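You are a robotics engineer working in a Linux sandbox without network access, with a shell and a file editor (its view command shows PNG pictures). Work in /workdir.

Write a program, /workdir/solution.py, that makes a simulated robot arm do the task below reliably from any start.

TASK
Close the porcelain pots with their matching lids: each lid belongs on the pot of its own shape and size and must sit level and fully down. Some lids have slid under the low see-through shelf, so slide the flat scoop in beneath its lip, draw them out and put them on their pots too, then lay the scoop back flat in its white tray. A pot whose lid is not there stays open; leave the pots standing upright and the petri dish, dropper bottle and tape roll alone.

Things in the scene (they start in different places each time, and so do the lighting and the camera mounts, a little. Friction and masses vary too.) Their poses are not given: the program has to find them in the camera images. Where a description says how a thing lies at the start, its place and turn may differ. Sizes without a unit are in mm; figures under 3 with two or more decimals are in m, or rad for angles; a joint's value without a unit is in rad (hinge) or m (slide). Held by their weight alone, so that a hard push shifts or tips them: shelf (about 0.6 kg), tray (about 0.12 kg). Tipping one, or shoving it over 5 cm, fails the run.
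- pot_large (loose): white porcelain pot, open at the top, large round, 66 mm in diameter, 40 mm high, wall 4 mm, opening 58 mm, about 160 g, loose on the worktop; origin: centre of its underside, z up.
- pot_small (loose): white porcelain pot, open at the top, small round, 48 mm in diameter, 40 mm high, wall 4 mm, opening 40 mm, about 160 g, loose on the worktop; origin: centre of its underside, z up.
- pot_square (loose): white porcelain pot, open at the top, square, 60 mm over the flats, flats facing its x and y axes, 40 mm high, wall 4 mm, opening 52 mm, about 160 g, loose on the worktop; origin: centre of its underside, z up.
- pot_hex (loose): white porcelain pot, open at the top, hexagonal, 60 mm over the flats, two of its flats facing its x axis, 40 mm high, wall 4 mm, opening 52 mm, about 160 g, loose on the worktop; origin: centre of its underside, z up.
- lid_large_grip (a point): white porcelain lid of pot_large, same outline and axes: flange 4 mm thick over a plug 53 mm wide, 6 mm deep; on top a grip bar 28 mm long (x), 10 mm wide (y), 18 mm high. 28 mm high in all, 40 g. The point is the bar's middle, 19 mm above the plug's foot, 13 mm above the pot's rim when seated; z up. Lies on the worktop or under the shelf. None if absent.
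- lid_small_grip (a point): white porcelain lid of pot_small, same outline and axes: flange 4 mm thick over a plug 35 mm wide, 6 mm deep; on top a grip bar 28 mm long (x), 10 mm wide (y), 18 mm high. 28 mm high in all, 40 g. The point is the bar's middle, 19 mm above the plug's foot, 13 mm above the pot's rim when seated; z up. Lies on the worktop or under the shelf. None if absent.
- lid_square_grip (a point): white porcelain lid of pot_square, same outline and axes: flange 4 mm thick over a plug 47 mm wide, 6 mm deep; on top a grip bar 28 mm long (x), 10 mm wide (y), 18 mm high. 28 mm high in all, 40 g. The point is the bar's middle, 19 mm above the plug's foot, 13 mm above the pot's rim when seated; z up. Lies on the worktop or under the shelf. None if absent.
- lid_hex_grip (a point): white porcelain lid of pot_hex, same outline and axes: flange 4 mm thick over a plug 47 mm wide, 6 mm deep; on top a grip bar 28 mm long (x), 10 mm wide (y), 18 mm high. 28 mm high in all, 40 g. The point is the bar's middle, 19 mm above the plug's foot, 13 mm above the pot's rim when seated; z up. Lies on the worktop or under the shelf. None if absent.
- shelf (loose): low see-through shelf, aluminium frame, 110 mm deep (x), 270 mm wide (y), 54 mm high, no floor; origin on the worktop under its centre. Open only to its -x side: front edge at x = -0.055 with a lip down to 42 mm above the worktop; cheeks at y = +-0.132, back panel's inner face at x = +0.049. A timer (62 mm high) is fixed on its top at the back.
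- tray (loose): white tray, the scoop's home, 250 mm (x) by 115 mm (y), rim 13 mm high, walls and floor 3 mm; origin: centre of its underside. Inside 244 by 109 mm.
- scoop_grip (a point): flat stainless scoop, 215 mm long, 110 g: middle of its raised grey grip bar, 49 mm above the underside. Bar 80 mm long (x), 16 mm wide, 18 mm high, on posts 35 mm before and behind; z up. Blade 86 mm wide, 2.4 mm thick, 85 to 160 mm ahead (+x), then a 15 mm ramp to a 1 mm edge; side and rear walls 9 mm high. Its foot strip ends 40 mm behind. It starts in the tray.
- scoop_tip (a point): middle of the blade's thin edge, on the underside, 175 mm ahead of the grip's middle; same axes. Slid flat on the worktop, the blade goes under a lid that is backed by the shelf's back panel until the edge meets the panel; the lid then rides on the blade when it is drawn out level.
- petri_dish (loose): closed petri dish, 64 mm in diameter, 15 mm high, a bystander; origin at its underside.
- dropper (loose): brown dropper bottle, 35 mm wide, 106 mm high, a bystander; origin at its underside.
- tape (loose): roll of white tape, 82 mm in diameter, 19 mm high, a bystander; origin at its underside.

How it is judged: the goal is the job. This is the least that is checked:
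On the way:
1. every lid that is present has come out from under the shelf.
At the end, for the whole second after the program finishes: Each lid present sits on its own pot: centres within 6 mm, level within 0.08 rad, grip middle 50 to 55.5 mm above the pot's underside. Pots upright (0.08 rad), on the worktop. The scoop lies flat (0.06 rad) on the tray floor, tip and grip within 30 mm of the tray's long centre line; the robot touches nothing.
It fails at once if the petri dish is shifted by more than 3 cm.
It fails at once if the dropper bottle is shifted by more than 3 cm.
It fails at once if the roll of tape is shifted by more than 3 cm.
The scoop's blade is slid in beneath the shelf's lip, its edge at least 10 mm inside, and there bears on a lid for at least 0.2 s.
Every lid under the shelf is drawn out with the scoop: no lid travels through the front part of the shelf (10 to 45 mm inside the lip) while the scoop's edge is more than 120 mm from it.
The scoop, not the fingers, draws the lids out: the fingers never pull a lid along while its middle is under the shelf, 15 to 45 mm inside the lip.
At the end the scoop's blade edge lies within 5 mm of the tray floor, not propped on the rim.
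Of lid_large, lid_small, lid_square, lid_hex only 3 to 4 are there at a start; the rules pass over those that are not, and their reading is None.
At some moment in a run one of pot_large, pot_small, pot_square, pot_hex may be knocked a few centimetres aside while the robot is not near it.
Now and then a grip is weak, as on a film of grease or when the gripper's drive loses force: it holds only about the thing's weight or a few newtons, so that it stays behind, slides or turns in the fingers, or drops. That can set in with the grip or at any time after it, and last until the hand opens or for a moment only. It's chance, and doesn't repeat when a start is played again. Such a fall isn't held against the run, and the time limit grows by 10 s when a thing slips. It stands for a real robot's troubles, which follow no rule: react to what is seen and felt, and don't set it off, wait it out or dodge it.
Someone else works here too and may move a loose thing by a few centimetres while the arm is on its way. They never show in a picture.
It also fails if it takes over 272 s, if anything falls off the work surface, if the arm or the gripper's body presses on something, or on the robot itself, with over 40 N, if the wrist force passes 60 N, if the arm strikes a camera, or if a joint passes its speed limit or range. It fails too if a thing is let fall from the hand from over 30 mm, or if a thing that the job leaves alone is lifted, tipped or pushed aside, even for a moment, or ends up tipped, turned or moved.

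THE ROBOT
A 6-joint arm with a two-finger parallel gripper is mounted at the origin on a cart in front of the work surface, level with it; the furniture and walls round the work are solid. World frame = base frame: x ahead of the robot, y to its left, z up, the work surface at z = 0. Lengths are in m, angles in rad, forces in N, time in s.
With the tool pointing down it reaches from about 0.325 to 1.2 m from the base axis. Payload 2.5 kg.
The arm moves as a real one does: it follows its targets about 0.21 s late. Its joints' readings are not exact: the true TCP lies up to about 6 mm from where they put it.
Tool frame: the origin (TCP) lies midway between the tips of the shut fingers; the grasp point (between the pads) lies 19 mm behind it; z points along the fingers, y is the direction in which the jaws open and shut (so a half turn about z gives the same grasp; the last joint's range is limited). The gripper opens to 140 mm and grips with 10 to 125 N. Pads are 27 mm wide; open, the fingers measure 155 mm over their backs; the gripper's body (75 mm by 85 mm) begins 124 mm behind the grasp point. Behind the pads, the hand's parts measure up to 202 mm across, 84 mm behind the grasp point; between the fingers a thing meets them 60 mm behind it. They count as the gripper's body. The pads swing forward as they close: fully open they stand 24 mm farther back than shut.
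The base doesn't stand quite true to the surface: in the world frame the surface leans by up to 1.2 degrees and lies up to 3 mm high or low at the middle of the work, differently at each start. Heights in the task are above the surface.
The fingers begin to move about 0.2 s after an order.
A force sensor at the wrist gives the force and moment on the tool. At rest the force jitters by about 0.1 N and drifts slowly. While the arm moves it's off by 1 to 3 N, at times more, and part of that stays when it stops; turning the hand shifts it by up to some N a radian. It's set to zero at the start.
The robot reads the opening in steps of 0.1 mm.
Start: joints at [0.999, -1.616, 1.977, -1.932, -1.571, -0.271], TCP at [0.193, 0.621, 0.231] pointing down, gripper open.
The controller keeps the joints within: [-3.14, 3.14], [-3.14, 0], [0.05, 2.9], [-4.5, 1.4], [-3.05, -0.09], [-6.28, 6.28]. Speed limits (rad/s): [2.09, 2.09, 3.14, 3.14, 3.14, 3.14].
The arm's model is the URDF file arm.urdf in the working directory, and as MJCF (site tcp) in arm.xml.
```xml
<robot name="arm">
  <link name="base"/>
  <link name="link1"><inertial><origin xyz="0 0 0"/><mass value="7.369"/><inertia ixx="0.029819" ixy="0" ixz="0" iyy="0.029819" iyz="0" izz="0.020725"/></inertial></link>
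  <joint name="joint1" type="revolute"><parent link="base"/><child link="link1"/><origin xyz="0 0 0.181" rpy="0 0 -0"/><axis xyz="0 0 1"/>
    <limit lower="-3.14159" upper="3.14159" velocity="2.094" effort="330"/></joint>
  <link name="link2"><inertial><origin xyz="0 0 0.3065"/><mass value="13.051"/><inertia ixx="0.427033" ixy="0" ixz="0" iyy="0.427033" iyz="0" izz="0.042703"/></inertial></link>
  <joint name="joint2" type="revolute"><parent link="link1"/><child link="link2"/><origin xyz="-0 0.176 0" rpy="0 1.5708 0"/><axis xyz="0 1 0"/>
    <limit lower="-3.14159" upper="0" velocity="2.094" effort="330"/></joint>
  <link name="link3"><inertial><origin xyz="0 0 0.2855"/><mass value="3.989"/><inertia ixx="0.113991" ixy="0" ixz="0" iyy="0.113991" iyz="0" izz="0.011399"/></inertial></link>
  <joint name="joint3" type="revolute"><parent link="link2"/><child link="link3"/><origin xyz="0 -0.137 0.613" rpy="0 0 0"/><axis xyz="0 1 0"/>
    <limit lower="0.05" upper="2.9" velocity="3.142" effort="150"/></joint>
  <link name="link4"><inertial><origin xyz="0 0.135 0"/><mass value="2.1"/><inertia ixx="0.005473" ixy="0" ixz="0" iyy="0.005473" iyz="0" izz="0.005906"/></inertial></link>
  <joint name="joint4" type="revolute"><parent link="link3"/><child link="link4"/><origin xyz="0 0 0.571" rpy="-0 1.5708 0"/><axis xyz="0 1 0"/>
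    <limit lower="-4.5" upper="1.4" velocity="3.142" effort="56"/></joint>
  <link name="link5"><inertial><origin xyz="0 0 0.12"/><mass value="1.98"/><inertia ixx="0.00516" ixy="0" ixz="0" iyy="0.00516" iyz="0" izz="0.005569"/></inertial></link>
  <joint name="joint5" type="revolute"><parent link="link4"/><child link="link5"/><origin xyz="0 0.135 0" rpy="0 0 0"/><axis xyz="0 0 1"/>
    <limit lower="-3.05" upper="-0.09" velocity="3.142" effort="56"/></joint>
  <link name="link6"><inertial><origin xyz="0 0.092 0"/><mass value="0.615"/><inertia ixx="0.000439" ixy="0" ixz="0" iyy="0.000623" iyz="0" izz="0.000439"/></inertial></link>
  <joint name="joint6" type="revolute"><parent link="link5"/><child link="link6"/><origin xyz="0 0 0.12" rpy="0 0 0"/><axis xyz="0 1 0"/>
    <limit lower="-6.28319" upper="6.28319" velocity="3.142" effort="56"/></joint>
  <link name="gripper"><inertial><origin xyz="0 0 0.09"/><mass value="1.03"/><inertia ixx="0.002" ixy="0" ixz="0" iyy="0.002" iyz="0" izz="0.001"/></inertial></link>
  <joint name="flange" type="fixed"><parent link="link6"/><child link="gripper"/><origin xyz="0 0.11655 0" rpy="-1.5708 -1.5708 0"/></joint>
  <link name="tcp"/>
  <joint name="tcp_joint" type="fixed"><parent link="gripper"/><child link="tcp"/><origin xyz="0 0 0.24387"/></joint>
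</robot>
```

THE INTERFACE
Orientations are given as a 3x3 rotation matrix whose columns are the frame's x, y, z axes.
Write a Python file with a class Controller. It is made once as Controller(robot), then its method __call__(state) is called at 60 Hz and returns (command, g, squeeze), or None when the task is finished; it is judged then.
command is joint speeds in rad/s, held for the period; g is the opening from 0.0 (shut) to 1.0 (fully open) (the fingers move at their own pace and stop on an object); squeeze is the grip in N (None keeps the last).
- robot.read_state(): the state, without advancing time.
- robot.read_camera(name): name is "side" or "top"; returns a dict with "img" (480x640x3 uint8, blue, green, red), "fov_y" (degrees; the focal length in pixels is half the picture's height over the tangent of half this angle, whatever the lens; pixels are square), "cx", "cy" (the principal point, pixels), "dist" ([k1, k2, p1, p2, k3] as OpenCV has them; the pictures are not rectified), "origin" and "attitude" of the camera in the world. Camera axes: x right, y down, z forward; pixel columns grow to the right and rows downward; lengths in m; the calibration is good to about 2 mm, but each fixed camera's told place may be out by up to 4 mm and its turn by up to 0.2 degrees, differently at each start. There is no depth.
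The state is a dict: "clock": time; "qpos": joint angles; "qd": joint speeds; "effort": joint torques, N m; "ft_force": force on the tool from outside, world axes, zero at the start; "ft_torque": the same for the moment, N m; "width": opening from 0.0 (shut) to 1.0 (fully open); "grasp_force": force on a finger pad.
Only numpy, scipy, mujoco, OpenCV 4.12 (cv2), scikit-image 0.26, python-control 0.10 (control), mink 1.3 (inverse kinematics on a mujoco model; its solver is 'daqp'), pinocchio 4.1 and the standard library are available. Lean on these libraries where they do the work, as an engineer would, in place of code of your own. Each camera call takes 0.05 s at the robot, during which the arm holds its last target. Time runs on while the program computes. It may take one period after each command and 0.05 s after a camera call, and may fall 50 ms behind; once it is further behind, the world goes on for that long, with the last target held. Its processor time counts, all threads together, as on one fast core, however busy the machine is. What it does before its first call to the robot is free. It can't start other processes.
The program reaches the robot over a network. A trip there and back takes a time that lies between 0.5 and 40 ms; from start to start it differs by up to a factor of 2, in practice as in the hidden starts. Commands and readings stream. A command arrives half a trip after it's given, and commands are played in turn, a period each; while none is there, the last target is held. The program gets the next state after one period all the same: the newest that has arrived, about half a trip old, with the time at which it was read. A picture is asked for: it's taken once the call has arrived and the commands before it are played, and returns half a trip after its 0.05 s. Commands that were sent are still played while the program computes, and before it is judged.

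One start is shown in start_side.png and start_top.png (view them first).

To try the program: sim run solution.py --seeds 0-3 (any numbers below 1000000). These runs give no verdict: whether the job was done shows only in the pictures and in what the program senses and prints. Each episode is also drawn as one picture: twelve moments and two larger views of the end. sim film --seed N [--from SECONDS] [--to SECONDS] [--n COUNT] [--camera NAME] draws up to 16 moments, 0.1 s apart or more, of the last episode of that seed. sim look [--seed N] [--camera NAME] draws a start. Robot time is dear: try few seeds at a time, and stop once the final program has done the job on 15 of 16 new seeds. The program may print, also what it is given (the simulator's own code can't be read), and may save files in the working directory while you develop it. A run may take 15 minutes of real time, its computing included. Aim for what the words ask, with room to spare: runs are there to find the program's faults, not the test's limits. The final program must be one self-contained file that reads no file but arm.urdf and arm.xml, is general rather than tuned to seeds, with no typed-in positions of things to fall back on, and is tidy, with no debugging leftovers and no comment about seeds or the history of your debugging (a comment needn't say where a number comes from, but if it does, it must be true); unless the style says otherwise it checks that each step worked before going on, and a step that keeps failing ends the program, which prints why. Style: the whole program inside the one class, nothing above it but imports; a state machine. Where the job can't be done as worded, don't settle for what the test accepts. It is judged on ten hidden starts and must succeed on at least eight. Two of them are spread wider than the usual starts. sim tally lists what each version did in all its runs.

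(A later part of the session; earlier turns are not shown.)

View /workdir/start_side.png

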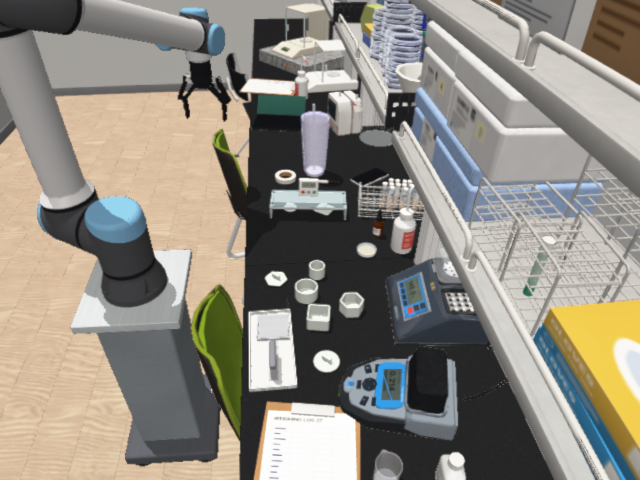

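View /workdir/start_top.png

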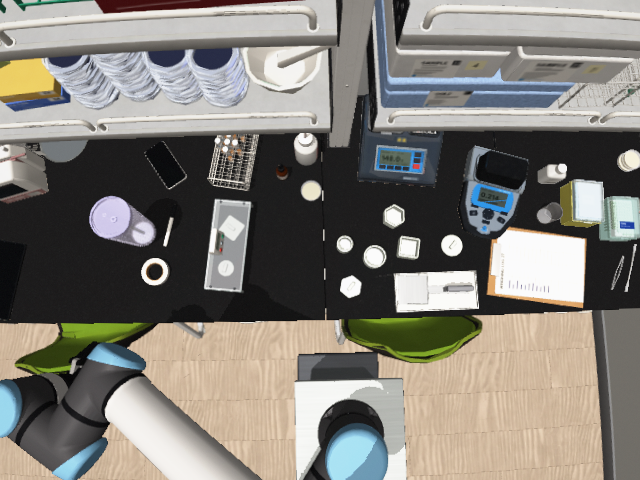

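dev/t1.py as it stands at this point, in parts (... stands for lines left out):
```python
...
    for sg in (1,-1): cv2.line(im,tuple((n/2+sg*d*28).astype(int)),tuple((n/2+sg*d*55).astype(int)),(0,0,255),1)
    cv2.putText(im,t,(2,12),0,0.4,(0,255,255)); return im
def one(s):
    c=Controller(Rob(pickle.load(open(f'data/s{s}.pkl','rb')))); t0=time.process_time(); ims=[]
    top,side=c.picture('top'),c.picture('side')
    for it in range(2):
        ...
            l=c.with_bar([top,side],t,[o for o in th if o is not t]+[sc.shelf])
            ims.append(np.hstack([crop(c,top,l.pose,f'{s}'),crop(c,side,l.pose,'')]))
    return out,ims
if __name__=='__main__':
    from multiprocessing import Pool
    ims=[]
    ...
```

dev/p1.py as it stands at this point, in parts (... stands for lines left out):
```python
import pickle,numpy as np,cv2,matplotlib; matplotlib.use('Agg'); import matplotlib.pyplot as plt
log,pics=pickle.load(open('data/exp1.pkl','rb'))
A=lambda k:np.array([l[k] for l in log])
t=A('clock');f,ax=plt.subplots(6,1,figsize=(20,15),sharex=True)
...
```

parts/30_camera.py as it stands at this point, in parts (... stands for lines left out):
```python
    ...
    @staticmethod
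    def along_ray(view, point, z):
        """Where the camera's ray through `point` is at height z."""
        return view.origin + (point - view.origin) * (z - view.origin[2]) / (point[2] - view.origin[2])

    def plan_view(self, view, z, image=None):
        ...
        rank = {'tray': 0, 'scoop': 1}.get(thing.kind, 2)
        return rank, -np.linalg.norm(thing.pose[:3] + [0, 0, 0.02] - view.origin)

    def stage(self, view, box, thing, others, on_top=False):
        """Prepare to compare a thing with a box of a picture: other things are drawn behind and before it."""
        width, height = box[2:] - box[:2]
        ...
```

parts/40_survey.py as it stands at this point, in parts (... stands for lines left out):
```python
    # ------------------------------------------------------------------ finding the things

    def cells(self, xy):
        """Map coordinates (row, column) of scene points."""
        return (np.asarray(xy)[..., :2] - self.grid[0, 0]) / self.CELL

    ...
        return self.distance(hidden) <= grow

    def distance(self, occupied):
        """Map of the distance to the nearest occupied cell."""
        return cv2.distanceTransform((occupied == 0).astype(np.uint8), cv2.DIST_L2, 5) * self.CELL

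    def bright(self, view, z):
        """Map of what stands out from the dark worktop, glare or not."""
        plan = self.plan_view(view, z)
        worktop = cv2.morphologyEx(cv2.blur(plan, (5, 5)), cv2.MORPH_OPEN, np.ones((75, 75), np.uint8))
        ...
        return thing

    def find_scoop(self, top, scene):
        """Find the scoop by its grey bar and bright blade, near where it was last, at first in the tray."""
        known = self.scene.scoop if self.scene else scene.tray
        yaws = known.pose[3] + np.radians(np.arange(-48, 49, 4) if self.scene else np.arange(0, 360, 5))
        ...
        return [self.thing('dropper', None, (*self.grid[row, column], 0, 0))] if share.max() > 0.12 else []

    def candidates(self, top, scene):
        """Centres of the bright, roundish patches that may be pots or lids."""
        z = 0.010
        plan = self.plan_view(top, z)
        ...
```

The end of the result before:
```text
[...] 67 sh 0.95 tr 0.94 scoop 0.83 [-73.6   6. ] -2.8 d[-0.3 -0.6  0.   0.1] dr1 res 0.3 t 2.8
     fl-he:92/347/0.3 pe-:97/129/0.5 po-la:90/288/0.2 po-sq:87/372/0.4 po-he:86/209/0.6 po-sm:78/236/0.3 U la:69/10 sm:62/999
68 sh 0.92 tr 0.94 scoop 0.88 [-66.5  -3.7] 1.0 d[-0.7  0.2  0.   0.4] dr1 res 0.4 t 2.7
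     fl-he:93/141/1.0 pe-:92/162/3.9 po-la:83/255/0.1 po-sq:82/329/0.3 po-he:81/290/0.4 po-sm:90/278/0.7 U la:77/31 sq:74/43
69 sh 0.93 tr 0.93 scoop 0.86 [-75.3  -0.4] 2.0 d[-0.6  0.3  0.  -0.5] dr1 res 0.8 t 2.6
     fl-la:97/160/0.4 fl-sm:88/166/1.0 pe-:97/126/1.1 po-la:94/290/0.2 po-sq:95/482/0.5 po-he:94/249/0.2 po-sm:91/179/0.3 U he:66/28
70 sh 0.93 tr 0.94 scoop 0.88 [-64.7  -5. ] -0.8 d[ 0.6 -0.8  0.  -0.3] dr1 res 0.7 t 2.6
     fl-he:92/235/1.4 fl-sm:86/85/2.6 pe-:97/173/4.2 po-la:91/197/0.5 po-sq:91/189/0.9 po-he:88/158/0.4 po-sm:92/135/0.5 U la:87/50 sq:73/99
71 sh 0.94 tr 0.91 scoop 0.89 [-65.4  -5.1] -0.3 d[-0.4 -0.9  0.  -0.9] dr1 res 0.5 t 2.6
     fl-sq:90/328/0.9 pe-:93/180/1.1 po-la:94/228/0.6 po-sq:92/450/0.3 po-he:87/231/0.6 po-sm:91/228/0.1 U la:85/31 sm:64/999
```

```bash
cd /workdir; ls . parts dev; cat > dev/t2.py <<'E'
import sys; sys.argv+=['']; exec(open('dev/t1.py').read().split("if __name__")[0])
rows=[]
for s in (3,4,5,9,20,63):
    c=Controller(Rob(pickle.load(open(f'data/s{s}.pkl','rb'))))
    top,side=c.picture('top'),c.picture('side')
    sc=SimpleNamespace(shelf=c.find_fixture(top,'shelf'),tray=c.find_fixture(top,'tray')); sc.scoop=c.find_scoop(top,sc)
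    im=cv2.resize(c.plan_view(top,0.01,top.colour),None,fx=1.7,fy=1.7); b=c.bright(top,0.01)
    for p in c.candidates(top,sc):
        r=c.guesses(top,p,('pot','flange','capped','petri'),[sc.shelf,sc.tray,sc.scoop])
        cv2.circle(im,tuple((c.cells(p)[::-1]*1.7).astype(int)),4,(0,200,0) if r else (0,0,255),-1)
    for o,_ in sc.scoop.model.solids: cv2.polylines(im,[(c.cells(c.outward(sc.scoop.pose,o))[:,::-1]*1.7).astype(np.int32)],True,(0,0,255))
    rows.append(im)
cv2.imwrite('dev/a.png',np.vstack([np.hstack(rows[i:i+2]) for i in (0,2,4)]))
E
OMP_NUM_THREADS=1 python dev/t2.py
```

View /workdir/dev/a.png

```text
.:
arm.urdf
arm.xml
data
dev
parts
pics
start_side.png
start_top.png

dev:
a.png
b.png
cap.py
exp1.py
head.py
m0.png
m1.png
p1.py
t1.py
v2.py
v3.py
v4.py
v5.py
view.py

parts:
20_models.py
30_camera.py
40_survey.py
```

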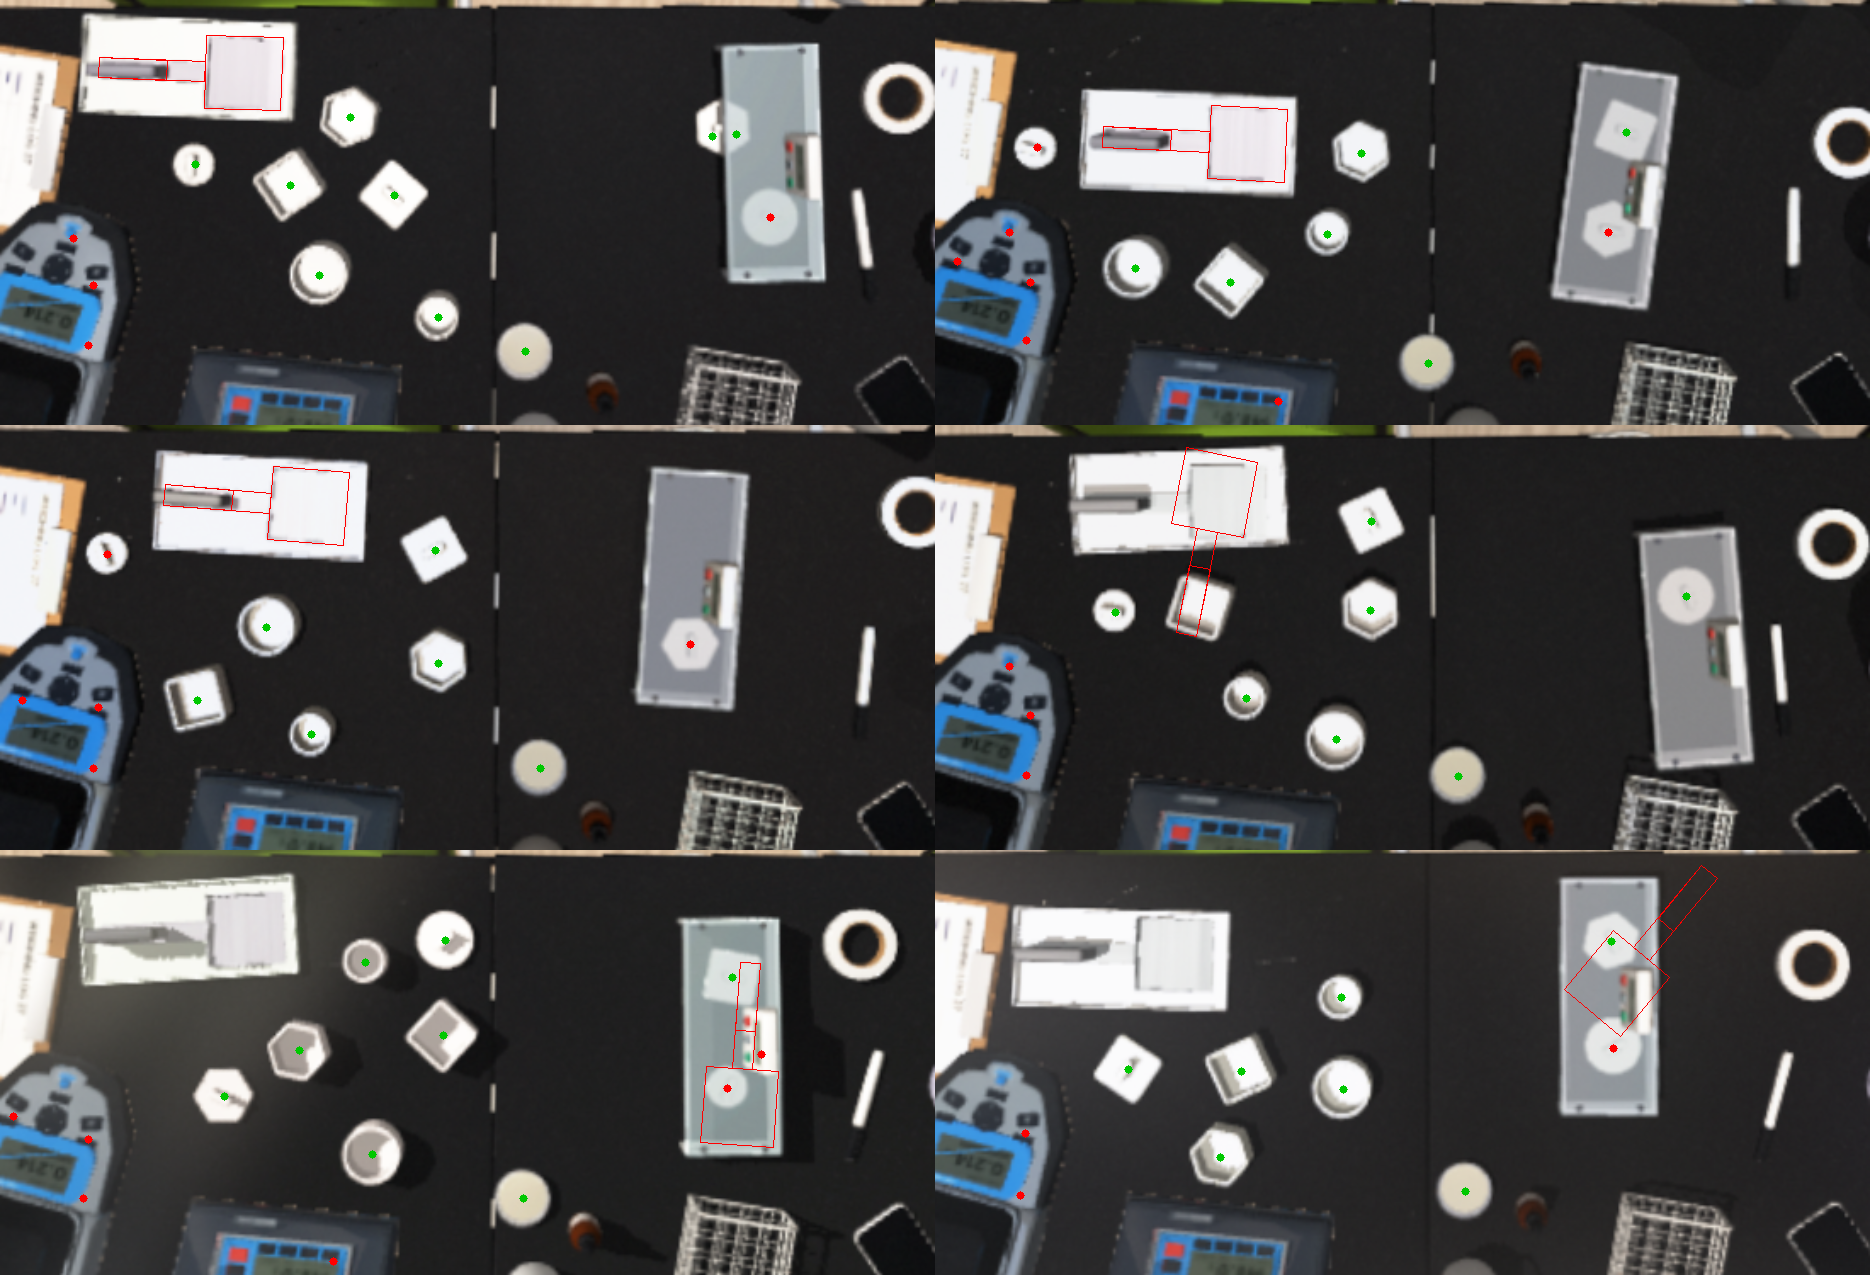

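```bash
cd /workdir; python - <<'E'
import pickle,numpy as np
log,pics=pickle.load(open('data/exp1.pkl','rb'))
F=np.array([l['ft_force'] for l in log]);T=np.array([l['ft_torque'] for l in log]);t=np.array([l['clock'] for l in log])
for t0 in (8.0,12.5,35.75):
    m=np.where(abs(t-t0)<0.4)[0]; i=m[F[m,2].argmax()]; b=slice(i-40,i-20)
    f=F[i]-F[b].mean(0); q=T[i]-T[b].mean(0); print(f.round(2),q.round(3),'lever',q[1]/f[0])
E
cat > parts/00_head.py <<'E'
from collections import Counter, deque
from itertools import product
from types import SimpleNamespace

import cv2
import mink
import mujoco
import numpy as np
from scipy import ndimage, optimize
from scipy.spatial.transform import Rotation
from skimage.feature import peak_local_max


class Controller:
    """Closes the pots with their lids, drawing lids out from under the shelf with the scoop.

    A state machine: each state is a generator that yields joint speeds and returns the next state.
    Every job starts and ends in `survey`, which finds all things afresh, sees what the last job
    achieved and picks the next one. A step that goes wrong raises Setback and leads to `recover`.

    Places are in the scene frame: the world frame, levelled so that the worktop is z = 0.
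    A pose of the hand is (x, y, z, yaw, lean) of the TCP; the lean is about the jaws' axis.
    """

    class Setback(Exception):
        """A step did not work; the message says what was seen or felt."""

    # Porcelain: width over the flats and number of sides (0 is round); heights of a lid's foot.
    SHAPES = {'large': (0.066, 0), 'small': (0.048, 0), 'square': (0.060, 4), 'hex': (0.060, 6)}
    ON_RIM, SEATED, ON_BLADE = 0.040, 0.034, 0.0024

    # Shelf and scoop, along their own x axes.
    LIP, PANEL = -0.055, 0.049
    SCOOP_TIP, SCOOP_MIDDLE, SCOOP_HOLD = 0.175, 0.0675, 0.020

    # Arm and hand. The wrist must stay in front of the wall rack that overhangs the worktop.
    DT = 1 / 60
    STROKE, WRIST_HEIGHT, SENSOR_HEIGHT = 0.140, 0.360, 0.244
    WRIST_MAX_X = 0.650
    LOOKOUT = (0.27, 0.31, 0.19)
    LID_SQUEEZE, SCOOP_SQUEEZE = 15.0, 50.0
    BUMP_FORCE = 18.0
    MAX_TRIES = 5

    # Pictures: map cell (m), supersampling, lens blur (pixels), misfit that counts as an outlier (grey levels),
    # and the height at which each kind's outline is seen.
    CELL, FINE, LENS_BLUR, MISFIT = 0.002, 4, 0.5, 30.0
    MIDDLE = {'flange': 0.009, 'petri': 0.010, 'pot': 0.022, 'capped': 0.024, 'tray': 0.008, 'shelf': 0.048}

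    def __init__(self, robot):
        cv2.setNumThreads(1)
        self.robot = robot
        self.models = self.build_models()
        self.grid = np.dstack(np.meshgrid(np.arange(160, 410), np.arange(-260, 290), indexing='ij')) * self.CELL

        arm = mujoco.MjModel.from_xml_path('arm.xml')
        self.commanded, self.measured = mink.Configuration(arm), mink.Configuration(arm)
        self.task = mink.FrameTask('tcp', 'site', position_cost=1.0, orientation_cost=0.5)
        speeds = {f'joint{i + 1}': 0.8 * limit for i, limit in enumerate((2.09, 2.09, 3.14, 3.14, 3.14, 3.14))}
        self.limits = [mink.ConfigurationLimit(arm), mink.VelocityLimit(arm, speeds)]

        # Scene to robot: a rigid frame from the cameras, plus an affine correction learnt by a Kalman filter.
        self.mounts = {}
        self.frame = np.eye(4)[:3]
        self.correction = np.zeros((3, 3))
        self.covariance = np.diag(np.tile([0.006, 0.005, 0.005], 3) ** 2)

        self.state = self.pose = self.scene = self.held = self.job = None
        self.wrenches = deque(maxlen=12)
        self.opening, self.squeeze = self.STROKE, self.LID_SQUEEZE
        self.probed = False
        self.lid_count = 0
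        self.tries = Counter()
        self.trouble = 'none'
        self.routine = self.start()

    def __call__(self, state):
        self.state = state
        self.wrenches.append(np.r_[state['ft_force'], state['ft_torque']])
        while self.routine:
            try:
                return next(self.routine), self.opening / self.STROKE, self.squeeze
            except StopIteration as finished:
                self.routine = finished.value and finished.value()
            except self.Setback as setback:
                self.trouble = str(setback)
                self.say(f'setback: {setback}')
                self.routine = self.recover()
        return None

    def say(self, text):
        print(f'[{self.state["clock"]:6.1f} s] {text}')

E
python - <<'E'
s=open('/workdir/parts/30_camera.py').read()
a=s.index("    def stage(self")
s=s[:a]+'''    def unhidden(self, view, box, bodies):
        """Which pixels of a box are not covered by any of some convex bodies, each given by its corners."""
        clear = np.ones(box[:1:-1] - box[1::-1], np.uint8)
        for corners in bodies:
            cv2.fillConvexPoly(clear, cv2.convexHull(np.rint(self.project(view, corners) - box[:2]).astype(np.int32)), 0)
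        return clear

    def stage(self, view, box, thing, others, on_top=False, bodies=()):
        """Prepare to compare a thing with a box of a picture: other things are drawn behind and before it."""
        width, height = box[2:] - box[:2]
        layers = np.zeros((2, height * self.FINE, width * self.FINE), np.uint8)
        count = 1 + len(thing.model.shades)
        for other in sorted(others, key=lambda item: self.depth(view, item)):
            reach = self.window(view, self.outward(other.pose, other.model.points), 1)
            if (reach[:2] < box[2:]).all() and (reach[2:] > box[:2]).all():
                before = not on_top and self.depth(view, other) > self.depth(view, thing)
                self.paint(layers[int(before)], view, box, other, other.pose, count)
                count += len(other.model.shades)
        pixel = np.arange(width * height).reshape(height, width).repeat(self.FINE, 0).repeat(self.FINE, 1)
        return SimpleNamespace(view=view, box=box, thing=thing, behind=layers[0], before=layers[1], count=count,
                               bins=pixel * count, seen=view.grey[box[1]:box[3], box[0]:box[2]],
                               clear=self.unhidden(view, box, bodies).ravel().astype(np.float32))

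    def stage_round(self, view, thing, others, margin=5, **options):
        box = self.window(view, self.outward(thing.pose, thing.model.points), margin)
        return self.stage(view, box, thing, others, **options)

    def draw(self, stage, pose):
        """Label image of the stage with the thing at a pose, or without it if that is None."""
        canvas = stage.behind.copy()
        if pose is not None:
            self.paint(canvas, stage.view, stage.box, stage.thing, pose, 1)
        return cv2.copyTo(stage.before, stage.before, canvas)

    def compare(self, stage, pose, blur=0.0):
        """Give each shade the brightness that fits best; return those, the misfit and its robust cost."""
        sigma = np.hypot(self.LENS_BLUR, blur)
        cover = np.bincount((stage.bins + self.draw(stage, pose)).ravel(), minlength=stage.seen.size * stage.count)
        cover = cover.reshape(*stage.seen.shape, -1).astype(np.float32) / self.FINE ** 2
        used = np.flatnonzero(cover.any((0, 1)))
        basis = cv2.GaussianBlur(np.ascontiguousarray(cover[..., used]), (0, 0), sigma).reshape(-1, len(used))
        seen = (cv2.GaussianBlur(stage.seen, (0, 0), blur) if blur else stage.seen).ravel()
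        weight = stage.clear
        for _ in range(3):
            weighted = basis.T * weight
            levels = np.linalg.solve(weighted @ basis + 0.1 * np.eye(len(used)), weighted @ seen + 0.1 * 160)
            levels = levels.clip(0, 290).astype(np.float32)
            misfit = seen - basis @ levels
            excess = (misfit / (self.MISFIT * (1 + 2 * blur))) ** 2
            weight = stage.clear / (1 + excess)
        table = np.full(256, 160, np.float32)
        table[used] = levels
        costs = stage.clear * np.log1p(excess)
        return SimpleNamespace(levels=table, basis=basis, misfit=misfit, weight=weight, sigma=sigma, costs=costs,
                               cost=float(costs.sum()), own=cover[..., 1:1 + len(stage.thing.model.shades)].any(2))

    def cost(self, stages, pose, blur=0.0):
        return sum(self.compare(stage, pose, blur).cost for stage in stages)

    def explained(self, stage, pose):
        """Share of the misfit in and round the thing's outline that goes away by drawing it."""
        present, absent = self.compare(stage, pose), self.compare(stage, None)
        near = ndimage.binary_dilation(present.own, iterations=2).ravel()
        return 1 - (present.costs[near].sum() + 1) / (absent.costs[near].sum() + 1)

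    def fit(self, stages, pose, blurs=(1.0, 0), turn=True):
        """Slide and turn the staged thing until its drawing matches the pictures, from blurred to sharp."""
        pose = np.array(pose, float)
        size = np.abs(stages[0].thing.model.points[:, :2]).max()
        steps = np.diag([0.001, 0.001, 0, 0.001 / size])[[0, 1, 3] if turn else [0, 1]]
        for blur in blurs:
            for _ in range(5):
                hessian, gradient = 30.0 * np.eye(len(steps)), np.zeros(len(steps))
                for stage in stages:
                    now = self.compare(stage, pose, blur)
                    slopes = []
                    for step in steps:
                        ahead, back = (cv2.LUT(self.draw(stage, pose + way * step), now.levels) for way in (1, -1))
                        change = cv2.resize((ahead - back) / 2, stage.seen.shape[::-1], interpolation=cv2.INTER_AREA)
                        slopes.append(cv2.GaussianBlur(change, (0, 0), now.sigma).ravel())
                    # Only the part of a slope that other brightnesses cannot mimic tells of the pose.
                    slopes, weighted = np.transpose(slopes), now.basis.T * now.weight
                    slopes = slopes - now.basis @ np.linalg.solve(weighted @ now.basis + 0.1 * np.eye(len(weighted)),
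                                                                  weighted @ slopes)
                    hessian += (slopes.T * now.weight) @ slopes
                    gradient += (slopes.T * now.weight) @ now.misfit
                update = np.linalg.solve(hessian, gradient)
                pose += (1.3 * update).clip(-6, 6) @ steps
                if np.abs(update).max() < 0.12 + 0.4 * blur:
                    break
        return pose

'''
open('/workdir/parts/30_camera.py','w').write(s)
E
cat > parts/40_survey.py <<'E'
    # ------------------------------------------------------------------ maps of the worktop

    def cells(self, xy):
        """Map coordinates (row, column) of scene points."""
        return (np.asarray(xy)[..., :2] - self.grid[0, 0]) / self.CELL

    def sample(self, image, xy):
        return ndimage.map_coordinates(image, np.moveaxis(self.cells(xy), -1, 0), order=1, mode='nearest')

    def region(self, outlines):
        """Map of what lies inside any of some convex outlines."""
        inside = np.zeros(self.grid.shape[:2], np.uint8)
        for outline in outlines:
            cv2.fillConvexPoly(inside, np.rint(self.cells(outline)[:, ::-1] * 16).astype(np.int32), 1, shift=4)
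        return inside > 0

    def distance(self, occupied):
        """Map of the distance to the nearest occupied cell."""
        return cv2.distanceTransform((occupied == 0).astype(np.uint8), cv2.DIST_L2, 5).clip(0, 500) * self.CELL

    def silhouette(self, view, things, z, grow=0.0):
        """Map of what some things hide at height z, as seen from the camera."""
        faces = []
        for thing in things:
            points = self.along_ray(view, self.outward(thing.pose, thing.model.points), z)
            faces += np.split(points, thing.model.first[1:])
        return self.distance(self.region(faces)) <= grow

    def bright(self, view, z):
        """Map of what stands out from the dark worktop, glare or not."""
        plan = self.plan_view(view, z)
        worktop = cv2.morphologyEx(cv2.blur(plan, (5, 5)), cv2.MORPH_OPEN, np.ones((75, 75), np.uint8))
        return plan > worktop + 45

    def near(self, xy, radius):
        return np.linalg.norm(self.grid - xy[:2], axis=2) < radius

    def search(self, cues, yaws, allowed=True):
        """Best score and pose for cues (map, outline, ringed): true inside the outline, false round it."""
        maps = [cv2.resize(2 * np.float32(cue[0]) - 1, None, fx=0.5, fy=0.5, interpolation=cv2.INTER_AREA)
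                for cue in cues]
        allowed = np.broadcast_to(allowed, self.grid.shape[:2])[::2, ::2]
        found = []
        for yaw in yaws:
            score = 0
            for evidence, (_, outline, ringed) in zip(maps, cues):
                half = int(np.linalg.norm(outline, axis=1).max() / (2 * self.CELL)) + 4
                corners = self.turned(outline, yaw)[:, ::-1] / (2 * self.CELL) + half
                inside = np.zeros((2 * half + 1, 2 * half + 1), np.uint8)
                cv2.fillConvexPoly(inside, np.rint(corners * 16).astype(np.int32), 1, shift=4)
                kernel = 2.0 * inside - cv2.dilate(inside, np.ones((5, 5), np.uint8), iterations=int(ringed))
                score += cv2.filter2D(evidence, -1, kernel / np.abs(kernel).sum(), borderType=cv2.BORDER_CONSTANT)
            _, best, _, (column, row) = cv2.minMaxLoc(np.where(allowed, score / len(cues), np.float32(-1)))
            found.append((best, *(self.grid[2 * row, 2 * column] + self.CELL / 2), 0, yaw))
        best = max(found)
        return best[0], np.array(best[1:])

    # ------------------------------------------------------------------ finding the things

    def find_shelf_and_tray(self, top):
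        """Both show as bright rectangles of much the same size; the tray is the whiter one."""
        if self.scene:
            shelf, tray = self.scene.shelf.pose, self.scene.tray.pose
        else:
            cue = [(self.bright(top, 0.03), self.rect(-0.056, 0.056, -0.13, 0.13), True)]
            yaws = np.radians(np.arange(0, 180, 6))
            first = self.search(cue, yaws)[1]
            second = self.search(cue, yaws, ~self.near(first, 0.15))[1]
            plan = self.plan_view(top, 0.03)
            shelf, tray = sorted((first, second), key=lambda pose: np.median(plan[self.near(pose, 0.05)]))
            tray[3] -= np.pi / 2
        found = []
        for kind, known in (('shelf', shelf), ('tray', tray)):
            cue = [(self.bright(top, self.MIDDLE[kind]), self.models[kind, None].solids[0][0], True)]
            score, pose = self.search(cue, known[3] + np.radians(np.arange(-24, 25, 4)), self.near(known, 0.1))
            if score < 0.6:
                raise self.Setback(f'the {kind} is not to be seen')
            thing = self.thing(kind, None, pose)
            stages = [self.stage_round(top, thing, [], 7)]
            halves = (0, np.pi) if kind == 'shelf' and not self.scene else (0,)
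            thing.pose = min((self.fit(stages, pose + [0, 0, 0, half]) for half in halves),
                             key=lambda fitted: self.cost(stages, fitted))
            found.append(thing)
        return found

    def in_tray(self, scoop, tray, margin=0.0):
        """Whether the scoop's corners are all inside the tray's walls, by a margin."""
        corners = self.outward(scoop.pose, np.vstack([outline for outline, _ in scoop.model.solids]))
        return (np.abs(self.inward(tray.pose, corners)) < np.array([0.122, 0.0545]) - margin).all()

    def find_scoop(self, views, scene):
        """Find the scoop by its grey bar and bright blade, near where it was last, at first in the tray."""
        if self.scene:
            places, reach, turn = [self.scene.scoop.pose], 0.10, 40
        else:
            places, reach, turn = [self.scoop_home(scene.tray, half) for half in (0, np.pi)], 0.02, 8
        plan = self.plan_view(views[0], 0.056, views[0].colour)
        grey = (plan.min(2) > 65) & (plan.max(2) < 195) & (np.ptp(plan, axis=2) < 45)
        blade = self.bright(views[0], 0.005)
        cues = [(grey, self.rect(-0.040, 0.040, -0.007, 0.007), True),
                (blade, self.models['scoop', None].solids[0][0], False)]
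        score, pose = max((self.search(cues, place[3] + np.radians(np.arange(-turn, turn + 1, 4)),
                                       self.near(place, reach)) for place in places), key=lambda found: found[0])
        if score < 0.5:
            raise self.Setback('the scoop is not to be seen')
        scoop = self.thing('scoop', None, pose)
        starts = [pose]
        if self.in_tray(scoop, scene.tray, -0.03):
            pose[2] = 0.003
            starts.append(self.scoop_home(scene.tray, pose[3] - scene.tray.pose[3]))
        stages = [self.stage_round(view, scoop, [scene.tray, scene.shelf], 6) for view in views]
        scoop.pose = min((self.fit(stages, start) for start in starts), key=lambda fitted: self.cost(stages, fitted))
        scoop.score=score
        return scoop

    def scoop_home(self, tray, heading):
        """The scoop's pose in the middle of the tray, pointing the way nearest to a heading in the tray's frame."""
        yaw = tray.pose[3] + np.pi * np.rint(heading / np.pi)
        return np.r_[tray.pose[:2] - self.turned([self.SCOOP_MIDDLE, 0], yaw), 0.003, yaw]

    def find_dropper(self, top):
        """The dropper bottle is the only dark brown thing."""
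        blue, green, red = np.moveaxis(self.plan_view(top, 0.05, top.colour).astype(np.float32), 2, 0)
        brown = (red > blue + 15) & (red > 1.35 * green)
        brown &= self.distance(ndimage.binary_opening(self.bright(top, 0.05), iterations=5)) > 0.01
        share = cv2.blur(brown.astype(np.float32), (15, 15))
        row, column = np.unravel_index(share.argmax(), share.shape)
        return [self.thing('dropper', None, (*self.grid[row, column], 0, 0))] if share.max() > 0.12 else []

    def candidates(self, top, scene):
        """Centres of the bright, roundish patches that may be pots or lids."""
        z = 0.010
        plan = self.plan_view(top, z)
        shelf = self.silhouette(top, [scene.shelf], z)
        covered = self.silhouette(top, [scene.tray, scene.scoop], z, 0.002)
        glass = np.percentile(plan[shelf], 25)
        patches = np.where(shelf, plan > glass + 0.25 * (250 - glass), self.bright(top, z) & ~covered)
        patches = cv2.morphologyEx(patches.astype(np.uint8), cv2.MORPH_CLOSE, np.ones((5, 5), np.uint8))
        holes, _ = ndimage.label(patches == 0)
        patches[np.bincount(holes.ravel())[holes] < 120] = 1
        room = cv2.GaussianBlur(self.distance(patches == 0), (0, 0), 1.5)
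        found = []
        for row, column in peak_local_max(room, min_distance=12, threshold_abs=0.014, exclude_border=5):
            ring = self.grid[row, column] + self.polygon(2 * (1.2 * room[row, column] + 0.012))
            if room[row, column] < 0.042 and self.sample(patches, ring).mean() < 0.55:
                found.append(np.r_[self.grid[row, column], z])
        return found

    def sides(self, thing):
        return self.SHAPES[thing.shape][1] if thing.shape else 0

    def under_shelf(self, shelf, xy):
        """Under the shelf, or so near its lip that the fingers cannot get there."""
        x, y = self.inward(shelf.pose, xy[:2])
        return self.LIP - 0.032 < x < self.PANEL and abs(y) < 0.13

    def reach_of(self, point):
        return np.vstack([np.c_[point[:2] + self.polygon(0.088), np.full(24, z)] for z in (0, 0.04)])

    def guesses(self, top, point, scene):
        """Fit each kind and shape at a candidate in the top picture; return the plausible ones, best first."""
        under = self.under_shelf(scene.shelf, point)
        box = self.window(top, self.reach_of(point), 2)
        rough = []
        for kind, shape in self.models:
            if kind == 'flange' or (kind in ('pot', 'capped', 'petri') and not under):
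                thing = self.thing(kind, shape, np.r_[self.along_ray(top, point, self.MIDDLE[kind])[:2], 0, 0])
                stage = self.stage(top, box, thing, [scene.shelf, scene.tray, scene.scoop], on_top=under)
                sides = self.sides(thing)
                yaws = np.radians(np.arange(0, 360 / sides, 15)) if sides else [0]
                cost, thing.pose[3] = min((self.cost([stage], thing.pose + [0, 0, 0, yaw], 1.0), yaw) for yaw in yaws)
                rough.append((cost, stage))
        things = []
        for _, stage in sorted(rough, key=lambda guess: guess[0])[:6]:
            thing = stage.thing
            thing.pose = self.fit([stage], thing.pose, turn=self.sides(thing) > 0)
            thing.cost, thing.under = self.cost([stage], thing.pose), under
            thing.score = self.explained(stage, thing.pose)
            if thing.score > (0.35 if under else 0.65):
                things.append(thing)
            elif not things:
                break
        return sorted(things, key=lambda thing: thing.cost)[:4]

    def find_groups(self, top, scene):
        """One group of guesses for each piece of porcelain and for the petri dish."""
        groups = []
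        found = filter(None, (self.guesses(top, point, scene) for point in self.candidates(top, scene)))
        for group in sorted(found, key=lambda group: -group[0].score):
            if all(np.linalg.norm(group[0].pose[:2] - other[0].pose[:2]) > 0.035 for other in groups):
                groups.append(group)
        return groups

    def yellowness(self, top, point):
        column, row = np.rint(self.project(top, point)).astype(int)
        blue, _, red = top.colour[row - 1:row + 2, column - 1:column + 2].mean((0, 1))
        return (red - blue) / red

    def identify(self, top, side, groups, scene):
        """Choose one guess of each group, now heeding the side picture and the petri dish's yellow agar."""
        white = self.yellowness(top, self.outward(scene.tray.pose, [0, 0.049, 0.003]))
        for group in groups:
            if group[0].under:
                continue
            others = [other[0] for other in groups if other is not group] + [scene.tray, scene.scoop, scene.shelf]
            box = self.window(side, self.reach_of(group[0].pose), 3)
            for thing in group:
                stages = [self.stage(side, box, thing, others)]
                thing.side_pose = self.fit(stages, thing.pose, turn=False)
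                thing.cost += self.cost(stages, thing.side_pose)
                if thing.kind == 'petri':
                    tint = self.yellowness(top, thing.pose[:3] + [0, 0, 0.01]) - white
                    thing.cost += np.clip(1500 * (0.05 - tint), -70, 70)
            group.sort(key=lambda thing: thing.cost)
        return [group[0] for group in groups]

    def bar_headings(self, thing):
        """The headings that a lid's bar may have, given its outline."""
        sides = self.sides(thing)
        return thing.pose[3] + np.arange(0, np.pi - 0.01, 2 * np.pi / sides if sides else np.pi / 18)

    def with_bar(self, views, flange, others):
        """The whole lid for a fitted flange, turned as its bar shows."""
        lid = self.thing('lid', flange.shape, flange.pose)
        stages = [self.stage_round(view, lid, others, 2) for view in views]
        lid.pose[3] = min(self.bar_headings(lid), key=lambda yaw: self.cost(stages, np.r_[lid.pose[:3], yaw]))
        return lid

    def align_cameras(self, top, side):
        """Correct the mounts so that both cameras see the things in the same places, on the plane z = 0."""
        shelf, tray = self.find_shelf_and_tray(top)
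        scene = SimpleNamespace(shelf=shelf, tray=tray)
        scene.scoop = self.find_scoop([top], scene)
        things = [group[0] for group in self.find_groups(top, scene) if not group[0].under] + [shelf, tray]
        shift = np.zeros(4)
        for blurs in ((3.0, 1.0), (1.0, 0)):
            copies = [self.thing(thing.kind, thing.shape, thing.pose + shift) for thing in things]
            for copy in copies:
                stage = self.stage_round(side, copy, [other for other in copies if other is not copy], 3 + 2 * blurs[0])
                copy.pose = self.fit([stage], copy.pose, blurs, turn=False)
            shift = np.median([copy.pose - thing.pose for copy, thing in zip(copies, things)], axis=0)

        heights = np.array([self.MIDDLE[thing.kind] for thing in things])
        noise = np.array([0.0005 if thing.kind == 'pot' else 0.0012 for thing in things])
        rays = [np.c_[[thing.pose[:2] for thing in seen], heights] - view.origin
                for view, seen in ((top, things), (side, copies))]
        middle = np.r_[self.grid.mean((0, 1)), 0]
        # Unknowns, in units of their spread: each camera's place and turn, then the worktop's lean and height.
        spread = np.r_[np.tile([0.002] * 3 + [0.0018] * 3, 2), 0.012, 0.012, 0.002]

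        def mounts(errors):
            lean = Rotation.from_rotvec([*errors[12:14], 0])
            for view, error in ((top, errors[:6]), (side, errors[6:12])):
                yield (lean.apply(view.origin + error[:3] - middle) + middle + [0, 0, errors[14]],
                       lean * Rotation.from_rotvec(error[3:]))

        def misfit(unknowns):
            places = []
            for (origin, turn), ray in zip(mounts(unknowns * spread), rays):
                ray = turn.apply(ray)
                places.append((origin + ray * ((heights - origin[2]) / ray[:, 2])[:, None])[:, :2])
            return np.r_[np.arcsinh((places[0] - places[1]) / noise[:, None]).ravel(), unknowns]

        errors = optimize.least_squares(misfit, np.zeros(15)).x * spread
        for view, (origin, turn) in zip((top, side), list(mounts(errors))):
            view.origin, view.attitude = self.mounts[view.name] = origin, turn.as_matrix() @ view.attitude
        back = Rotation.from_rotvec([*errors[12:14], 0]).inv()
        self.frame = np.c_[back.as_matrix(), middle - back.apply(middle + [0, 0, errors[14]])]

    def perceive(self, top, side):
        """Find all the things in a pair of pictures that the arm is out of."""
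        scene = SimpleNamespace(side=side)
        scene.shelf, scene.tray = self.find_shelf_and_tray(top)
        scene.scoop = self.find_scoop([top, side], scene)
        found = self.identify(top, side, self.find_groups(top, scene), scene)
        fixtures = [scene.shelf, scene.tray, scene.scoop]
        scene.pots = {thing.shape: thing for thing in found if thing.kind in ('pot', 'capped')}
        for pot in scene.pots.values():
            if np.linalg.norm(pot.side_pose - pot.pose) < 0.003:
                pot.pose = (pot.pose + pot.side_pose) / 2
        scene.hidden = [thing for thing in found if thing.under]
        scene.lids = [self.with_bar((top, side), thing, [other for other in found if other is not thing] + fixtures)
                      for thing in found if thing.kind == 'flange' and not thing.under]
        scene.found=found
        bystanders = [thing for thing in found if thing.kind == 'petri'] + self.find_dropper(top)
        scene.things = fixtures + list(scene.pots.values()) + scene.hidden + scene.lids + bystanders
        unknown = self.bright(top, 0.01) & ~self.silhouette(top, scene.things, 0.01, 0.005)
        scene.clutter = ndimage.binary_opening(unknown, np.ones((4, 4))) | (self.grid[..., 0] < 0.335)
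        return scene

E
python - <<'E'
s=open('/workdir/parts/30_camera.py').read()
s=s.replace("""(z - view.origin[2]) / (point[2] - view.origin[2])""","""(z - view.origin[2]) / (point[..., 2:] - view.origin[2])""")
open('/workdir/parts/30_camera.py','w').write(s)
E
cat > dev/t1.py <<'E'
import sys,pickle,numpy as np,time,glob
exec(''.join(open(f).read() for f in sorted(glob.glob('parts/*.py'))))
if not hasattr(Controller,'start'): Controller.start=lambda s:None
class Rob:
    def __init__(s,d): s.d=d
    def read_camera(s,n): return s.d[n][0]
def load(s):
    c=Controller(Rob(pickle.load(open(f'data/s{s}.pkl','rb')))); c.state={'clock':0}
    top,side=c.picture('top'),c.picture('side'); c.align_cameras(top,side); t0=time.process_time()
    c.scene=c.perceive(top,side); c.t=time.process_time()-t0; return c,top,side
def one(s):
    c,top,side=load(s); sc=c.scene
    return f"{s} t{c.t:.1f} scoop {sc.scoop.score:.2f} {(c.inward(sc.tray.pose,sc.scoop.pose[:2])*1e3).round(0)} {np.degrees(c.wrap(sc.scoop.pose[3]-sc.tray.pose[3],np.pi)):.1f} pots{len(sc.pots)}{'!CAP' if any(t.kind=='capped' for t in sc.found) else ''} {[t.kind[:2] for t in sc.things if t.kind in('petri','dropper')]} n{len(sc.lids)+len(sc.hidden)} L {' '.join(l.shape for l in sc.lids)} U {' '.join(f'{t.shape}:{t.score:.2f}' for t in sc.hidden)} minscore {min(t.score for t in sc.found if not t.under):.2f} d {max(np.abs(p.side_pose-p.pose).max()*2e3 for p in sc.pots.values()):.1f}"
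if __name__=='__main__':
    from multiprocessing import Pool
    for o in Pool(4).imap(one,eval(sys.argv[1])): print(o)
E
OMP_NUM_THREADS=1 python dev/t1.py "range(72)"
```

```text
[-3.74 -0.28  8.64] [-1.000e-03  1.387e+00  2.700e-02] lever -0.3712420703911153
[-6.63 -0.93 13.69] [-0.279  2.391  0.063] lever -0.36083164653026
[-5.84 -0.54 12.07] [-0.013  2.085  0.051] lever -0.3572143548993308
0 t1.4 scoop 0.90 [68. -4.] -1.6 pots4 ['pe', 'dr'] n4 L hex large U small:0.99 square:0.94 minscore 0.93 d 0.5
1 t1.4 scoop 0.84 [67.  3.] -0.5 pots4 ['pe', 'dr'] n4 L small square U large:0.99 hex:0.96 minscore 0.89 d 0.3
2 t1.2 scoop 0.87 [72. -1.] -1.1 pots4 ['pe', 'dr'] n3 L hex U square:0.97 large:0.92 minscore 0.81 d 0.4
3 t1.5 scoop 0.88 [63.  6.] 0.6 pots4 ['pe', 'dr'] n4 L square small hex U large:0.97 minscore 0.67 d 0.4
4 t1.3 scoop 0.85 [62. -1.] -0.6 pots4 ['pe', 'dr'] n3 L small U square:0.94 hex:0.84 minscore 0.89 d 0.5
5 t1.3 scoop 0.87 [-75.   5.] -1.0 pots4 ['pe', 'dr'] n3 L square small U hex:0.95 minscore 0.84 d 0.4
6 t1.3 scoop 0.88 [66.  3.] 0.8 pots4 ['pe', 'dr'] n4 L small large U hex:0.97 square:0.95 minscore 0.94 d 0.3
7 t1.3 scoop 0.89 [64.  0.] -0.7 pots4 ['pe', 'dr'] n4 L small hex U square:0.96 large:0.95 minscore 0.94 d 0.3
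8 t1.2 scoop 0.89 [74.  2.] -0.1 pots4 ['pe', 'dr'] n3 L large U small:0.98 square:0.92 minscore 0.94 d 0.3
9 t1.3 scoop 0.73 [74. -2.] -2.9 pots4 ['pe', 'dr'] n3 L square small U large:0.98 minscore 0.89 d 0.7
10 t1.3 scoop 0.90 [68. -4.] -0.1 pots4 ['pe', 'dr'] n3 L large hex U small:0.98 minscore 0.92 d 0.8
11 t1.3 scoop 0.83 [64. -2.] 0.8 pots4 ['pe', 'dr'] n3 L hex small U large:0.98 minscore 0.87 d 0.7
12 t1.3 scoop 0.87 [62. -3.] 0.8 pots4 ['pe', 'dr'] n4 L large small U hex:0.98 square:0.91 minscore 0.90 d 0.4
13 t1.3 scoop 0.87 [-61.   5.] 1.9 pots4 ['pe', 'dr'] n4 L hex small U square:0.97 large:0.91 minscore 0.95 d 0.3
14 t1.2 scoop 0.76 [68.  2.] -1.0 pots4 ['pe', 'dr'] n4 L large small U hex:0.98 square:0.81 minscore 0.88 d 0.3
15 t1.2 scoop 0.85 [68. -5.] 2.0 pots4 ['pe', 'dr'] n3 L large small U hex:0.94 minscore 0.89 d 0.5
16 t1.2 scoop 0.82 [75. -5.] 0.8 pots4 ['pe', 'dr'] n4 L hex small U square:0.98 large:0.95 minscore 0.89 d 0.3
17 t1.2 scoop 0.79 [64.  3.] -0.5 pots4 ['pe', 'dr'] n4 L small large U square:0.97 hex:0.89 minscore 0.89 d 0.3
18 t1.1 scoop 0.89 [68.  6.] 2.0 pots4 ['pe', 'dr'] n3 L square U large:0.99 small:0.98 minscore 0.94 d 0.6
19 t1.1 scoop 0.86 [70. -4.] 0.2 pots4 ['pe', 'dr'] n3 L square U small:0.98 large:0.98 minscore 0.90 d 0.7
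20 t1.3 scoop 0.73 [63.  6.] -3.3 pots4 ['pe', 'dr'] n4 L hex large U small:0.97 square:0.91 minscore 0.85 d 0.8
21 t1.1 scoop 0.85 [60. -2.] 1.0 pots4 ['pe', 'dr'] n3 L hex large U square:0.94 minscore 0.85 d 0.6
22 t1.2 scoop 0.88 [74.  1.] -1.4 pots4 ['pe', 'dr'] n3 L small U large:0.97 square:0.82 minscore 0.93 d 0.4
23 t1.1 scoop 0.85 [69. -0.] -1.2 pots4 ['pe', 'dr'] n3 L square small U hex:0.95 minscore 0.89 d 0.9
24 t1.2 scoop 0.75 [-64.   5.] -0.6 pots4 ['pe', 'dr'] n3 L hex large U square:0.97 minscore 0.92 d 0.5
25 t1.2 scoop 0.84 [69.  2.] 2.7 pots4 ['pe', 'dr'] n3 L large small U square:0.96 minscore 0.81 d 0.5
26 t1.3 scoop 0.86 [67.  7.] 0.3 pots4 ['pe', 'dr'] n4 L hex large U square:0.98 small:0.97 minscore 0.94 d 0.5
27 t1.1 scoop 0.79 [70. -7.] -1.7 pots4 ['pe', 'dr'] n3 L large U small:0.99 hex:0.96 minscore 0.89 d 0.5
28 t1.3 scoop 0.76 [67. -5.] 0.6 pots4 ['pe', 'dr'] n3 L large U small:0.98 hex:0.84 minscore 0.90 d 0.4
29 t1.2 scoop 0.86 [74.  4.] 1.1 pots4 ['pe', 'dr'] n3 L hex square U small:0.98 minscore 0.93 d 0.6
30 t1.4 scoop 0.82 [69. -2.] 0.7 pots4 ['pe', 'dr'] n4 L hex small U large:0.97 square:0.90 minscore 0.82 d 0.4
31 t1.2 scoop 0.71 [60. -1.] 0.7 pots4 ['pe', 'dr'] n3 L hex square U small:0.91 minscore 0.83 d 0.4
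32 t1.2 scoop 0.86 [63.  2.] 0.6 pots4 ['pe', 'dr'] n3 L hex square U small:0.97 minscore 0.94 d 0.2
33 t1.1 scoop 0.86 [70.  1.] -1.5 pots4 ['pe', 'dr'] n3 L small large U hex:0.96 minscore 0.88 d 1.2
34 t1.3 scoop 0.88 [68. -6.] 0.7 pots4 ['pe', 'dr'] n4 L large small U square:0.97 hex:0.96 minscore 0.91 d 0.3
35 t1.1 scoop 0.89 [64. -2.] -0.4 pots4 ['pe', 'dr'] n3 L large U hex:0.98 small:0.95 minscore 0.92 d 0.5
36 t1.3 scoop 0.83 [71.  3.] -0.6 pots4 ['pe', 'dr'] n4 L hex square U small:0.98 large:0.93 minscore 0.93 d 0.6
37 t1.3 scoop 0.90 [-73.  -5.] 1.2 pots4 ['pe', 'dr'] n4 L hex small U square:0.97 large:0.83 minscore 0.92 d 0.6
38 t1.3 scoop 0.91 [70.  0.] -1.8 pots4 ['pe', 'dr'] n3 L small U square:0.97 hex:0.84 minscore 0.91 d 0.4
39 t1.3 scoop 0.92 [59.  0.] 1.8 pots4 ['pe', 'dr'] n4 L square small U large:0.99 hex:0.96 minscore 0.93 d 0.4
40 t1.2 scoop 0.88 [67. -2.] -1.6 pots4 ['pe', 'dr'] n3 L square large U hex:0.66 minscore 0.92 d 0.9
41 t1.3 scoop 0.85 [70. -1.] 1.8 pots4 ['pe', 'dr'] n4 L square small U hex:0.99 large:0.89 minscore 0.91 d 0.5
42 t1.3 scoop 0.72 [74. -0.] 1.8 pots4 ['pe', 'dr'] n4 L hex square U small:0.98 large:0.85 minscore 0.89 d 0.4
43 t1.2 scoop 0.79 [69.  3.] 2.4 pots4 ['pe', 'dr'] n3 L hex large U square:0.94 minscore 0.92 d 0.3
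44 t1.3 scoop 0.85 [64. -2.] 0.3 pots4 ['pe', 'dr'] n4 L small large U hex:0.98 square:0.96 minscore 0.82 d 0.4
45 t1.2 scoop 0.82 [71. -3.] 2.3 pots4 ['pe', 'dr'] n4 L large hex U small:0.98 square:0.83 minscore 0.84 d 0.7
46 t1.2 scoop 0.85 [67. -1.] 0.7 pots4 ['pe', 'dr'] n4 L large square U small:0.98 hex:0.74 minscore 0.92 d 0.5
47 t1.2 scoop 0.87 [68.  4.] 1.5 pots4 ['pe', 'dr'] n3 L small U hex:0.98 large:0.94 minscore 0.94 d 0.4
48 t1.3 scoop 0.85 [64.  2.] -2.6 pots4 ['pe', 'dr'] n4 L hex large U small:0.98 square:0.84 minscore 0.84 d 0.4
49 t1.3 scoop 0.76 [67.  8.] 1.7 pots4 ['pe', 'dr'] n3 L square hex U large:0.98 minscore 0.91 d 0.5
50 t1.2 scoop 0.91 [70.  4.] 0.5 pots4 ['pe', 'dr'] n3 L large U small:0.97 hex:0.96 minscore 0.84 d 0.4
51 t1.4 scoop 0.84 [69.  2.] 2.0 pots4 ['pe', 'dr'] n3 L large hex U small:0.96 minscore 0.94 d 0.4
52 t1.2 scoop 0.89 [-73.   4.] 1.0 pots4 ['pe', 'dr'] n4 L large hex U small:0.99 square:0.98 minscore 0.90 d 0.5
53 t1.3 scoop 0.83 [60. -5.] -1.5 pots4 ['pe', 'dr'] n4 L small square U hex:0.98 large:0.94 minscore 0.89 d 0.5
54 t1.3 scoop 0.87 [62. -6.] 1.0 pots4 ['pe', 'dr'] n3 L large small U square:0.97 minscore 0.93 d 0.7
55 t1.3 scoop 0.77 [74. -2.] -0.4 pots4 ['pe', 'dr'] n3 L large small U square:0.87 minscore 0.89 d 0.2
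56 t1.3 scoop 0.85 [60. -3.] -1.3 pots4 ['pe', 'dr'] n3 L hex square small U  minscore 0.83 d 0.3
57 t1.2 scoop 0.87 [70.  4.] 0.9 pots4 ['pe', 'dr'] n3 L small U large:0.99 hex:0.95 minscore 0.93 d 0.9
58 t1.3 scoop 0.87 [67. -3.] -0.5 pots4 ['pe', 'dr'] n4 L hex small U large:0.97 square:0.93 minscore 0.83 d 0.3
59 t1.2 scoop 0.86 [73. -4.] 1.2 pots4 ['pe', 'dr'] n3 L hex U large:0.96 small:0.89 minscore 0.93 d 0.1
60 t1.3 scoop 0.84 [71. -1.] -3.4 pots4 ['pe', 'dr'] n3 L large small U square:0.98 minscore 0.87 d 0.2
61 t1.3 scoop 0.89 [72. -2.] 0.7 pots4 ['pe', 'dr'] n4 L hex large U square:0.98 small:0.83 minscore 0.93 d 0.5
62 t1.2 scoop 0.92 [64.  5.] -1.6 pots4 ['pe', 'dr'] n3 L large U hex:0.96 square:0.94 minscore 0.93 d 0.3
63 t1.2 scoop 0.76 [69. -8.] -0.4 pots4 ['pe', 'dr'] n3 L square U hex:0.98 large:0.92 minscore 0.88 d 0.6
64 t1.2 scoop 0.88 [73.  5.] -0.0 pots4 ['pe', 'dr'] n3 L small U hex:0.95 square:0.95 minscore 0.89 d 0.3
65 t1.2 scoop 0.85 [-72.  -6.] -1.6 pots4 ['pe', 'dr'] n3 L square small U large:0.93 minscore 0.75 d 0.9
66 t1.3 scoop 0.87 [65. -2.] 1.3 pots4 ['pe', 'dr'] n3 L small hex U large:0.79 minscore 0.94 d 0.5
67 t1.2 scoop 0.83 [74. -7.] -3.0 pots4 ['pe', 'dr'] n3 L hex U small:0.98 large:0.90 minscore 0.82 d 0.5
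68 t1.2 scoop 0.87 [67.  3.] 1.7 pots4 ['pe', 'dr'] n3 L hex U large:0.98 square:0.85 minscore 0.80 d 0.5
69 t1.2 scoop 0.85 [75. -0.] 1.7 pots4 ['pe', 'dr'] n3 L large small U hex:0.88 minscore 0.90 d 0.3
70 t1.3 scoop 0.89 [-65.  -5.] -0.8 pots4 ['pe', 'dr'] n4 L small hex U large:0.99 square:0.95 minscore 0.91 d 0.8
71 t1.3 scoop 0.87 [66.  5.] -1.0 pots4 ['pe', 'dr'] n3 L square U large:0.98 small:0.98 minscore 0.91 d 0.4
```

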